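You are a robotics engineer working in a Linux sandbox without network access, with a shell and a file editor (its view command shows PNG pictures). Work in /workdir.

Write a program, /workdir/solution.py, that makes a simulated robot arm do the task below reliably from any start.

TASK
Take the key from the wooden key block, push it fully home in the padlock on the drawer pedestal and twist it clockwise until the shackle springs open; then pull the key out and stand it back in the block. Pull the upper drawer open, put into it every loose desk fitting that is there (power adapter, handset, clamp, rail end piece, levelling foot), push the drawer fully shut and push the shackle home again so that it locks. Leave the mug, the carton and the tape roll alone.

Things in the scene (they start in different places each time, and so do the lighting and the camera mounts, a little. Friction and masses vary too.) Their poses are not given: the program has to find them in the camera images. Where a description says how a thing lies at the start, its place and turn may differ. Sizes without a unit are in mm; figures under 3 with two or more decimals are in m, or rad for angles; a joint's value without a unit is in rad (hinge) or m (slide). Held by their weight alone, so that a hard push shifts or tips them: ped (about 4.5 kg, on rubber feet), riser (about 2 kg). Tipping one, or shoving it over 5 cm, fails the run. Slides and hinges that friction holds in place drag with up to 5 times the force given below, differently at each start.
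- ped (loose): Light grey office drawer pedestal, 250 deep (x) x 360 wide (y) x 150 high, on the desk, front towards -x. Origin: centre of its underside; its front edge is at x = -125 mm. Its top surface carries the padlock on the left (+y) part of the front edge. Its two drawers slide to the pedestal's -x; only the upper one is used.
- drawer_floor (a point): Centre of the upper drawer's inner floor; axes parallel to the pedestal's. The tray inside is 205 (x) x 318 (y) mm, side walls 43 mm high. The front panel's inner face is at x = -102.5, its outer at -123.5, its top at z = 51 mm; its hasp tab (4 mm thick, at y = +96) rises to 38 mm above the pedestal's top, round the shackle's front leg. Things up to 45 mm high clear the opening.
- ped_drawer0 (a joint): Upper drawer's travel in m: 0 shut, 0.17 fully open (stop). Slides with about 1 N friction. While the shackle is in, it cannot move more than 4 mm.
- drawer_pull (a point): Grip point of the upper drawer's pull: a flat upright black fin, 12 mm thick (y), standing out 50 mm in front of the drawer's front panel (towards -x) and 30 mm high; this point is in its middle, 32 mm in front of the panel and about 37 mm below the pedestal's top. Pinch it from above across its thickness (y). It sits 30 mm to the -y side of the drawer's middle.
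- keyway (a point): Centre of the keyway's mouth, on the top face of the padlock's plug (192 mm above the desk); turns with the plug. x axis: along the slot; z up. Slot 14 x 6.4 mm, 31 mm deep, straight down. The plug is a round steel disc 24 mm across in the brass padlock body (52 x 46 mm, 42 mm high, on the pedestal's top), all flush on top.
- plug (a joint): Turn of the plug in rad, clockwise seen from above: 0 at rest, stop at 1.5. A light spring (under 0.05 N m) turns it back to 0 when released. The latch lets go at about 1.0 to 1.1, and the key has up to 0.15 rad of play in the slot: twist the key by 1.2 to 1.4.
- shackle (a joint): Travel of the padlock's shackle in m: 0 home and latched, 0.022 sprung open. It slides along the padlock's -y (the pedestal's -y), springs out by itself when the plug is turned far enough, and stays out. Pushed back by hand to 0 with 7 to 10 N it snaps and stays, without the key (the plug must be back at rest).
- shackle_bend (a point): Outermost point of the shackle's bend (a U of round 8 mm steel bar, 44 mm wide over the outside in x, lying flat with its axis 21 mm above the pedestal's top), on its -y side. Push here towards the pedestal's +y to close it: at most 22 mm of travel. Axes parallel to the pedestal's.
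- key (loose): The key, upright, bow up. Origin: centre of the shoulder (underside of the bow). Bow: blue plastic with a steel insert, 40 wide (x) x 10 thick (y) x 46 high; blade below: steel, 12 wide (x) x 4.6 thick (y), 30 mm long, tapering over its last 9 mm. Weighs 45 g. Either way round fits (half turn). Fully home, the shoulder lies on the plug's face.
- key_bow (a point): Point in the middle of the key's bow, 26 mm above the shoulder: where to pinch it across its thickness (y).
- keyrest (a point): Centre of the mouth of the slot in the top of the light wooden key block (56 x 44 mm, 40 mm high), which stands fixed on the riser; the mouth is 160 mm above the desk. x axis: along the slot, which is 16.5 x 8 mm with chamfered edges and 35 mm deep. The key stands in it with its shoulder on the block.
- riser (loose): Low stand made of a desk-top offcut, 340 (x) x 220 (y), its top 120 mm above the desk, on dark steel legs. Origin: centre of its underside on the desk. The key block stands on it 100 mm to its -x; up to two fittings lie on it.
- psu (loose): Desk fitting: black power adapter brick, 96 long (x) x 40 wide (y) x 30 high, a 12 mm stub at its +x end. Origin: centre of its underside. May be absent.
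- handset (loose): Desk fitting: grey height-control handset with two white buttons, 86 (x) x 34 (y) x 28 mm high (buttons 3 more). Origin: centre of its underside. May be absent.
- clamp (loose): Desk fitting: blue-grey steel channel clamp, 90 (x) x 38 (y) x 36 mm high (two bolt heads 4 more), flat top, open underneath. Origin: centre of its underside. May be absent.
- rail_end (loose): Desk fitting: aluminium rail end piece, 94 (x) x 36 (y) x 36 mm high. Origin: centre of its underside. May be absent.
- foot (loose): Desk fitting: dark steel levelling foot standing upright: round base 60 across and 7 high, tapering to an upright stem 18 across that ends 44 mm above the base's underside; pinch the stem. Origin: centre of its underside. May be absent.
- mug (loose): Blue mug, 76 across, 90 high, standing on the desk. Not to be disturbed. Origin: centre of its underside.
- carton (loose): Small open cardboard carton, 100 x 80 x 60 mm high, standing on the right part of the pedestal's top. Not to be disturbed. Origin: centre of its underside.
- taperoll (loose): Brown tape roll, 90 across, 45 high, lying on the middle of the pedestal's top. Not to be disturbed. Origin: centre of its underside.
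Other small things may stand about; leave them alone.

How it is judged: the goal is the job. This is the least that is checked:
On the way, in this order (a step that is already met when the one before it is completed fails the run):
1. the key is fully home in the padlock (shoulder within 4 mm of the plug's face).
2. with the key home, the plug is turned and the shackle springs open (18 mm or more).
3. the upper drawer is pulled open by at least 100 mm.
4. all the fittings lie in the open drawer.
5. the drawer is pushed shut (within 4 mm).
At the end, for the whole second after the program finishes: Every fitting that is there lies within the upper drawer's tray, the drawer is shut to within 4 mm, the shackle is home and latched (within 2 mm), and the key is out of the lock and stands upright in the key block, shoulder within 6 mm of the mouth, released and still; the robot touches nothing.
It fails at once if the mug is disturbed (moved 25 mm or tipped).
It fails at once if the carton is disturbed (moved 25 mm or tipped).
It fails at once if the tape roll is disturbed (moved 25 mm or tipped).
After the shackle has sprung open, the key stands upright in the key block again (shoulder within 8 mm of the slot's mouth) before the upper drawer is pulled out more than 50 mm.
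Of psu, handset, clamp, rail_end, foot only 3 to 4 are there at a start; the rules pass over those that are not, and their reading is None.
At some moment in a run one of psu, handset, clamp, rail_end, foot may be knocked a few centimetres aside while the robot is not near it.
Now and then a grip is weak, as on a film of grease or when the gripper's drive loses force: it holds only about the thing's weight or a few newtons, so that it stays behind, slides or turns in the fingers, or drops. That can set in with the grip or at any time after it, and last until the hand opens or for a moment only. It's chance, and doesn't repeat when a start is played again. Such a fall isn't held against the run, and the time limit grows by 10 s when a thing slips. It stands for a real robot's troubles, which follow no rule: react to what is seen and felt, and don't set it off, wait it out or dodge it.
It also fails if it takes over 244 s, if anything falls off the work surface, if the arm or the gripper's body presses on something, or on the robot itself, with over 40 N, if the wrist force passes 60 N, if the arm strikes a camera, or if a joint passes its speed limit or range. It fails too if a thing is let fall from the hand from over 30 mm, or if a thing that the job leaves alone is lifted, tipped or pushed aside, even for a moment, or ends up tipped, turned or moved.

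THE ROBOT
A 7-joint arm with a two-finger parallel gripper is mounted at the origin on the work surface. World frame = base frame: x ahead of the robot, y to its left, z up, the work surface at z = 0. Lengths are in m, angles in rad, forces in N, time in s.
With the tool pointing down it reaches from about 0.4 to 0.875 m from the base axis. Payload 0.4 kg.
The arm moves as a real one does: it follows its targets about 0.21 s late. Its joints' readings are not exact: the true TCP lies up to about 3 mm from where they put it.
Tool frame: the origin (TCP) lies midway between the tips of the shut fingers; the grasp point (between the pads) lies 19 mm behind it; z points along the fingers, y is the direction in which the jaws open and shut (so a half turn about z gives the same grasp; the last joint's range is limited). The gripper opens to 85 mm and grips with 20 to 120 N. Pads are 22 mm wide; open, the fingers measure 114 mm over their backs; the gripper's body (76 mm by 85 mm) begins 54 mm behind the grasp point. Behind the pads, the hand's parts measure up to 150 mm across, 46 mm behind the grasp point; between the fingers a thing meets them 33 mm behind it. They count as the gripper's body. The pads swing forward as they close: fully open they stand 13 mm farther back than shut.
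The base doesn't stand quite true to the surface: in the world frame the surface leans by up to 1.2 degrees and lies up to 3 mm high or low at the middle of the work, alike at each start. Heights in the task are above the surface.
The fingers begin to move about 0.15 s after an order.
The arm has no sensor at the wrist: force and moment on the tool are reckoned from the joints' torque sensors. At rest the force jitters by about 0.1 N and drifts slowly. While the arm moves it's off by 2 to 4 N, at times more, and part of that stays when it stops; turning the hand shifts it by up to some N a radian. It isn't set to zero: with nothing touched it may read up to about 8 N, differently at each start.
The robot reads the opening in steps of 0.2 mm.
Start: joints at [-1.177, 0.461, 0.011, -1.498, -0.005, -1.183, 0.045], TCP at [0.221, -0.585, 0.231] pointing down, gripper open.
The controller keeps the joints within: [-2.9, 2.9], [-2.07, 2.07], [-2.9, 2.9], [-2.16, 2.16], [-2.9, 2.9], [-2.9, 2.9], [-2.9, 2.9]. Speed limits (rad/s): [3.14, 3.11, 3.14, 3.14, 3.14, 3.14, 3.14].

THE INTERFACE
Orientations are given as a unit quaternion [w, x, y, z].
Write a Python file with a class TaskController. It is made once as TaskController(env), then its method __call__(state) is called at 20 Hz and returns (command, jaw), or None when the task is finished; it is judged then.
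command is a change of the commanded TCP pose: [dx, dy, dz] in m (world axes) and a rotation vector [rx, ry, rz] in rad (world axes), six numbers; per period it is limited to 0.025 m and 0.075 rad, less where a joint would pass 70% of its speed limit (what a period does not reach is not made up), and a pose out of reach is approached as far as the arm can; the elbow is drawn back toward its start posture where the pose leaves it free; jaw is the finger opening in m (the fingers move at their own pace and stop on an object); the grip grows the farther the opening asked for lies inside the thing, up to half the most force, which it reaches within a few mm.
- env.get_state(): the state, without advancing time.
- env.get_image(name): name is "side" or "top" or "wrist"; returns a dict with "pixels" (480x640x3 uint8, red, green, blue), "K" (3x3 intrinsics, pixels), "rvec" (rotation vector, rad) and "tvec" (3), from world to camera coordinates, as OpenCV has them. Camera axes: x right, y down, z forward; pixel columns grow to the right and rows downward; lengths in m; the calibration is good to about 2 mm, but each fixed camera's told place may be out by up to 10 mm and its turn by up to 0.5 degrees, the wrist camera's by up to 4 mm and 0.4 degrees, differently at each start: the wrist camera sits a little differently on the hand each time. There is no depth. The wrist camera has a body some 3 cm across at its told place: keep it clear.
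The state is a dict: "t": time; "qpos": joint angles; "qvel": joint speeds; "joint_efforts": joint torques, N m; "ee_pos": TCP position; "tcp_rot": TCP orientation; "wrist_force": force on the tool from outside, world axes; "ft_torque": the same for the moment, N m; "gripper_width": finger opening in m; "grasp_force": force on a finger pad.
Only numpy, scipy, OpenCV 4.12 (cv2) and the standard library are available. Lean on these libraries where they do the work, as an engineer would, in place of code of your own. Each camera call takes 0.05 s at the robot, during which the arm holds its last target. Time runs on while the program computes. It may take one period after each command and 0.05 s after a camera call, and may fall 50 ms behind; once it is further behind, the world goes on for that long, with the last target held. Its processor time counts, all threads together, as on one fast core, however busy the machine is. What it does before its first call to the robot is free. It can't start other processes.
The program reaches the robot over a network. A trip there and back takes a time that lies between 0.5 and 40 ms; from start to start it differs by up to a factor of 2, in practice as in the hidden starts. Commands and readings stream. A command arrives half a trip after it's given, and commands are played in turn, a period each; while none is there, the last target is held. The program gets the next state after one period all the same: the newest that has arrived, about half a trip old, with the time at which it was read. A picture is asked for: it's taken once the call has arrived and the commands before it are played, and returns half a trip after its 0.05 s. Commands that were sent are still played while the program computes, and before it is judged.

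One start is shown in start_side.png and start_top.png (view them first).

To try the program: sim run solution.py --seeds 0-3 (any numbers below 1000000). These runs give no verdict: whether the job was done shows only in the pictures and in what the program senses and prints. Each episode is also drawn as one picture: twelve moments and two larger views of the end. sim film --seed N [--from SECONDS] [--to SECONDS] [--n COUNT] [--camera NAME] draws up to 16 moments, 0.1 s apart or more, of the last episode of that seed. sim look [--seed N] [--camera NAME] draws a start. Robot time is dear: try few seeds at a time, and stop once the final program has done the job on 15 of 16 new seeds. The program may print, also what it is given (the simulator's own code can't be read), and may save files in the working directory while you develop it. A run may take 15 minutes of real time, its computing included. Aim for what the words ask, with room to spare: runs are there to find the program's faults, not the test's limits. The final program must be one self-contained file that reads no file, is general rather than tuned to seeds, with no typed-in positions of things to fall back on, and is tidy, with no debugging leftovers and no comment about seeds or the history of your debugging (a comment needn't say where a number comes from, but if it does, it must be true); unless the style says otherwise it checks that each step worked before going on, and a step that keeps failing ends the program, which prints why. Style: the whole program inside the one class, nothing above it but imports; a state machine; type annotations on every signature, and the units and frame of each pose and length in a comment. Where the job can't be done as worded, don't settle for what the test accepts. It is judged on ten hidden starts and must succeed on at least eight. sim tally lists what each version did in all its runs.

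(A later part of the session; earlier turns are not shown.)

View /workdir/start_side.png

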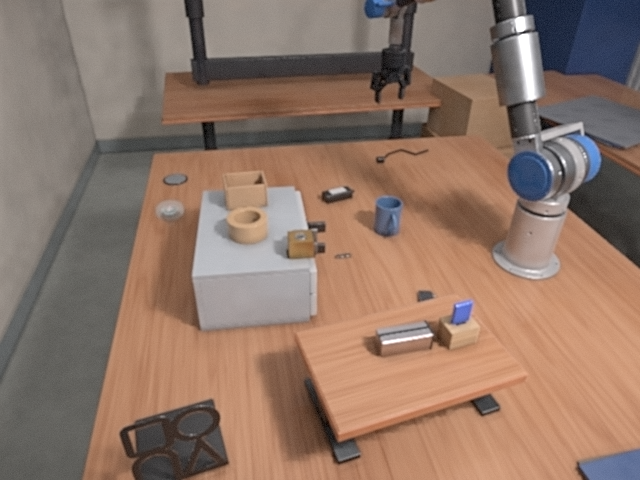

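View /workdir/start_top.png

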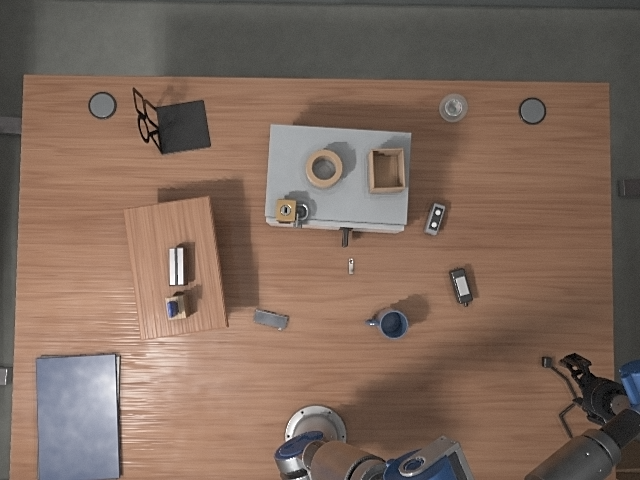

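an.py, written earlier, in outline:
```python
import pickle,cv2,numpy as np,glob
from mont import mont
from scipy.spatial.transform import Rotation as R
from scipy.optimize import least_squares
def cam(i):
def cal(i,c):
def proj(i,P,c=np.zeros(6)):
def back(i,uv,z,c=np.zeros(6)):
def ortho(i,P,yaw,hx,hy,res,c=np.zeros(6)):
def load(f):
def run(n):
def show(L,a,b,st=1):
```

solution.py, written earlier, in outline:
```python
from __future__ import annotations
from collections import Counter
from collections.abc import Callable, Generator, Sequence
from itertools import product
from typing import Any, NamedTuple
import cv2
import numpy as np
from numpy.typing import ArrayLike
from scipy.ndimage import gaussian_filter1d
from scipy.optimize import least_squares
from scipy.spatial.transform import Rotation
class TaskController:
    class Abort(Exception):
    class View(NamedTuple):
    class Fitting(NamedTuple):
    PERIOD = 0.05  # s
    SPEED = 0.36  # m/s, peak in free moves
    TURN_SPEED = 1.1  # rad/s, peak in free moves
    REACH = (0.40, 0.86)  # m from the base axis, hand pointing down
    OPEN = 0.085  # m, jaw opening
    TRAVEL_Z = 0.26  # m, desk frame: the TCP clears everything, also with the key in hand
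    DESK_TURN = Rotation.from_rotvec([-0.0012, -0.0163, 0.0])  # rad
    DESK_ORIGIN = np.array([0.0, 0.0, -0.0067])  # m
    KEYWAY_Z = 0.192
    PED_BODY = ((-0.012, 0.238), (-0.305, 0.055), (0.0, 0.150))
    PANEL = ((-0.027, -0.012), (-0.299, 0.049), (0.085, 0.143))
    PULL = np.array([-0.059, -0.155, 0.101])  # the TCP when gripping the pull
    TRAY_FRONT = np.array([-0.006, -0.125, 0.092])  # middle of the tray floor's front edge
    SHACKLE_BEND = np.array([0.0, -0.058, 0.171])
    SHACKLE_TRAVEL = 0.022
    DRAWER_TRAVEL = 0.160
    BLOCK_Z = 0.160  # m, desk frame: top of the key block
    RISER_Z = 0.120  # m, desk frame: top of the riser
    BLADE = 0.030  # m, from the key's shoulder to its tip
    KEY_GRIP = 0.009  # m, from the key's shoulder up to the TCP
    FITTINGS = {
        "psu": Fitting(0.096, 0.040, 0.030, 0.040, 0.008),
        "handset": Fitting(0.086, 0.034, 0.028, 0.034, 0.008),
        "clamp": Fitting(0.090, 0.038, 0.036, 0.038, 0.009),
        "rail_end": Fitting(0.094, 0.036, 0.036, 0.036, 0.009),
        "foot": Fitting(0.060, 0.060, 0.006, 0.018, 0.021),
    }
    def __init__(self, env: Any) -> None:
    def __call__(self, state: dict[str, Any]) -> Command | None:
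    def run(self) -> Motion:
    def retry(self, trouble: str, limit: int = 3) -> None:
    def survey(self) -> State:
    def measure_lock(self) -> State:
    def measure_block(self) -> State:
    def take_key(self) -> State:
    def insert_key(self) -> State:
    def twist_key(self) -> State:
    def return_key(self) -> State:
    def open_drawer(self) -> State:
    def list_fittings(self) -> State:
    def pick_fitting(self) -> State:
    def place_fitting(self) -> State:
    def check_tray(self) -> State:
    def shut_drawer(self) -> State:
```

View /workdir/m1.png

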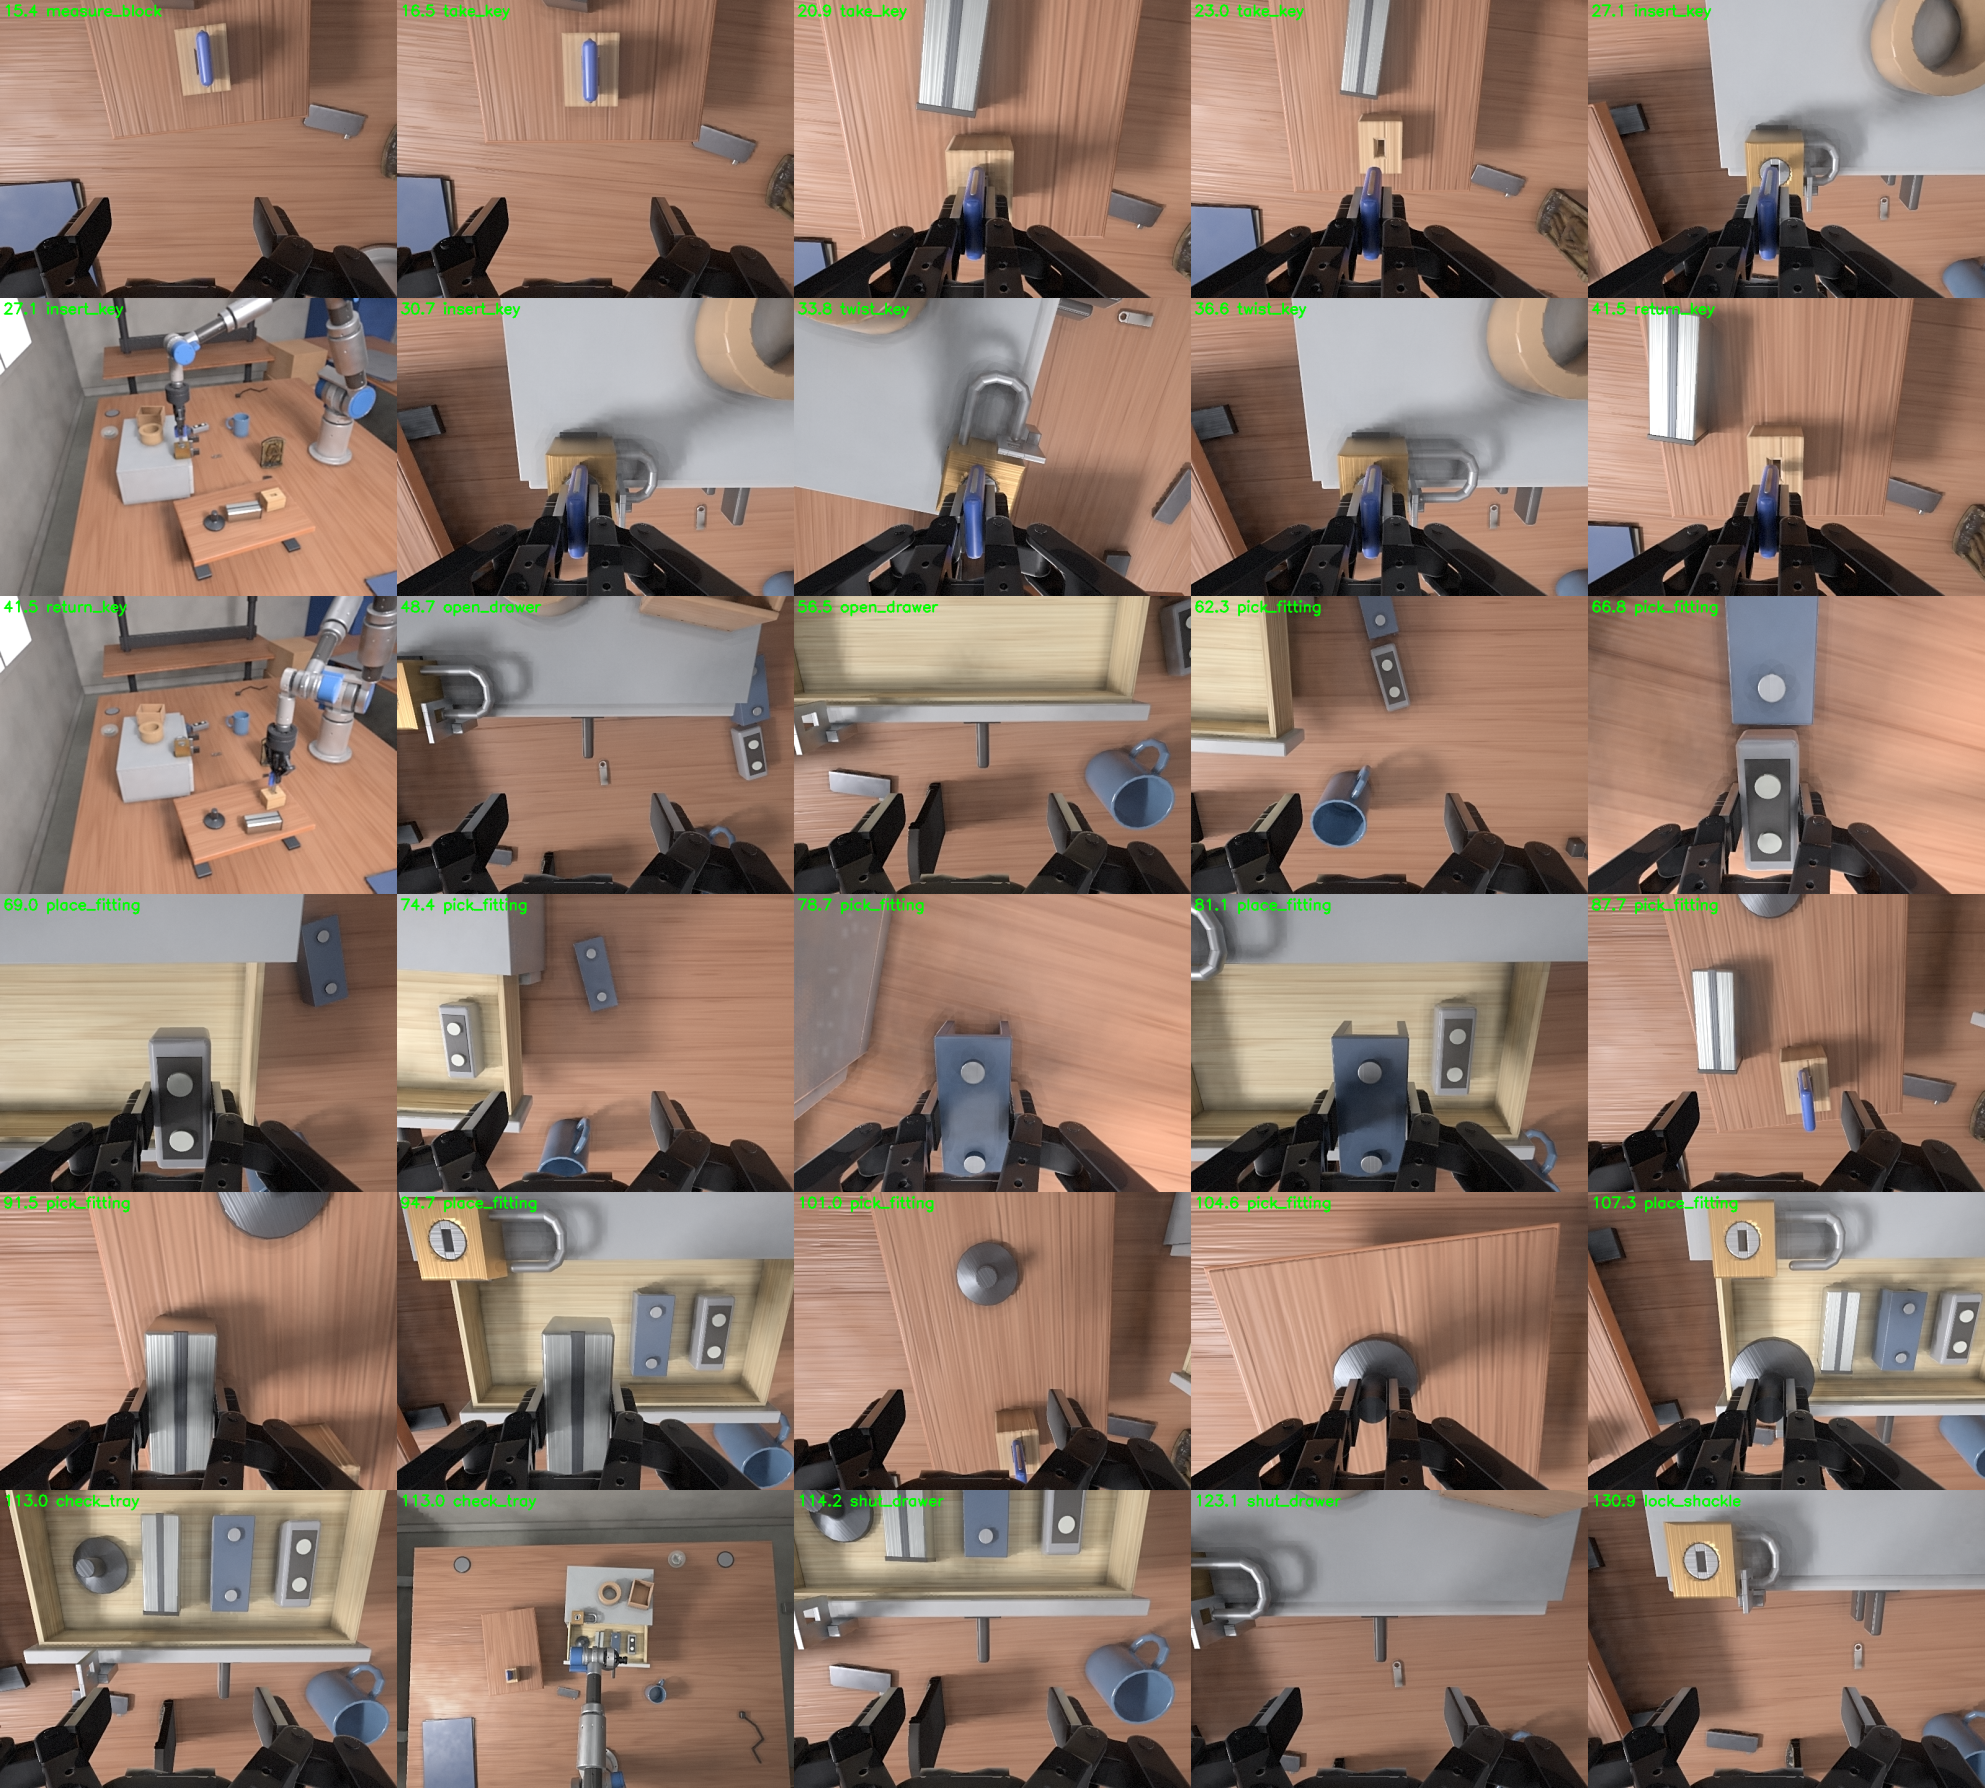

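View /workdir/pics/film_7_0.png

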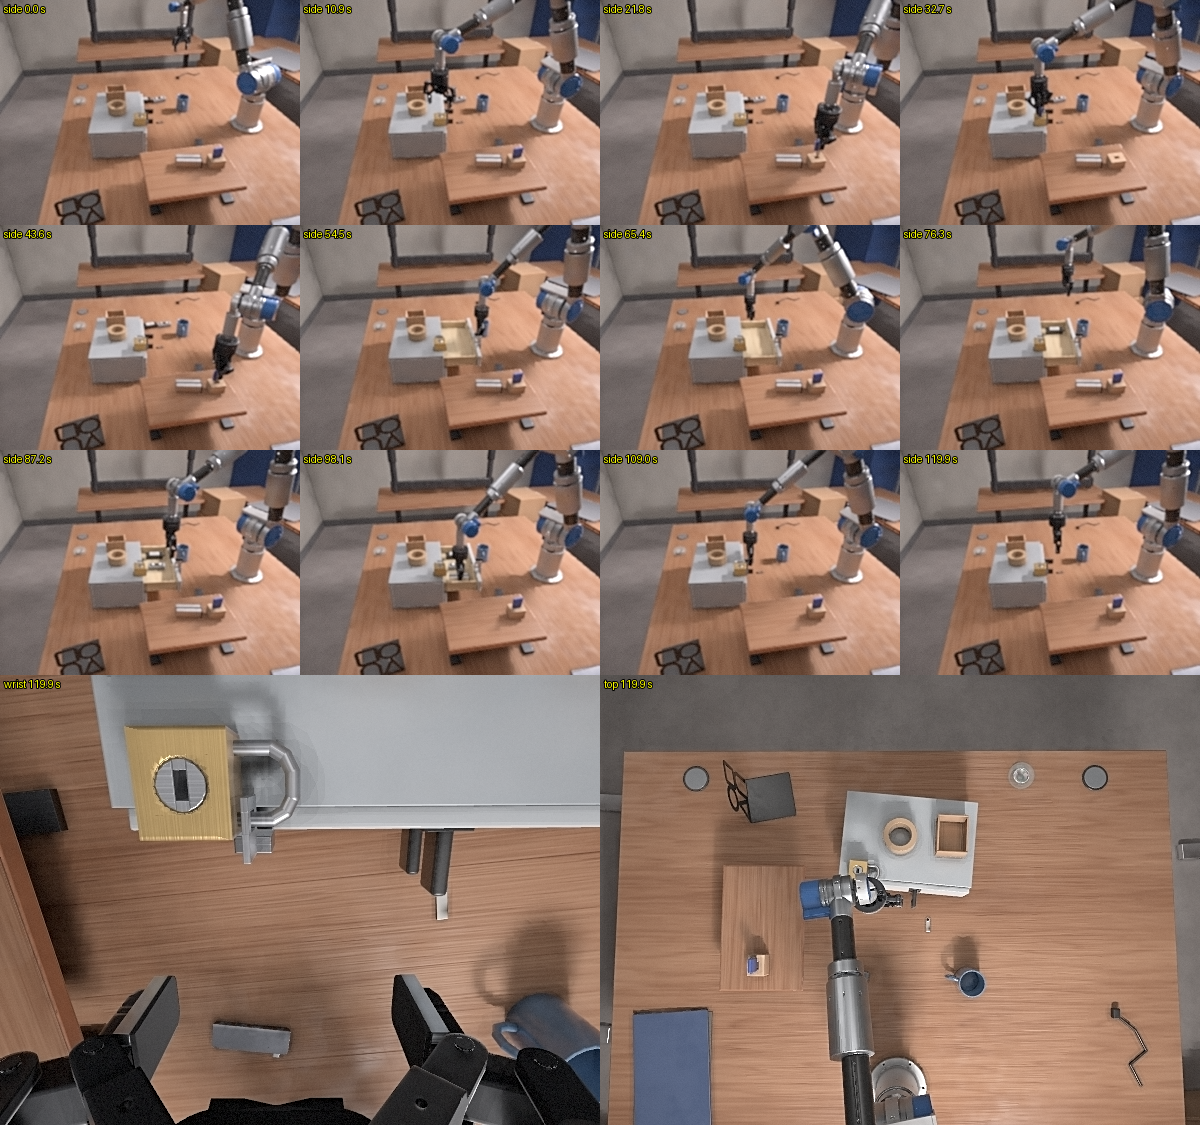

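```bash
cd /workdir; cat >> an.py <<'E'
class Env:
    def get_image(s,n): return s.i
def ctl(k):
    from solution import TaskController as T
    c=T(Env()); c.__dict__.update(k); return c
def view(c,I,t,cam='wrist'):
    c.env.i=min([x for x in I if x[2]==cam],key=lambda x:abs(x[0]-t))[3]; return c.look(cam)
def over(c,v,pts,cen,h=(70,90),s=4):
    u,w=np.int32(cen); im=cv2.resize(c.env.i['pixels'][w-h[1]:w+h[1],u-h[0]:u+h[0]],None,fx=s,fy=s,interpolation=cv2.INTER_CUBIC)
    q=((c.project(v,pts)-[u-h[0],w-h[1]]+.5)*s-.5).astype('f4'); cv2.polylines(im,[np.int32(cv2.convexHull(q))],True,(255,0,0),1); return im
E
python3 -c "
from an import *
O=[]
for n,key in((34347,[ 0.3678,0.3715,0.1591,-0.016 ]),(14561,[0.4123,0.342,0.1591,0.1239])):
  L,I,k=run(n); c=ctl(k); key=np.array(key)
  for t,p in((15.4,key),(16.5,key),(20.9,key),(30.6,c.ped+[0,0,.192,0])):
    v=view(c,I,t); P=c.from_frame(p,c.bow_shape()); O.append(over(c,v,P,c.project(v,P).mean(0),(55,100)))
mont(O,'m1.png',4)
"
```

View /workdir/m1.png

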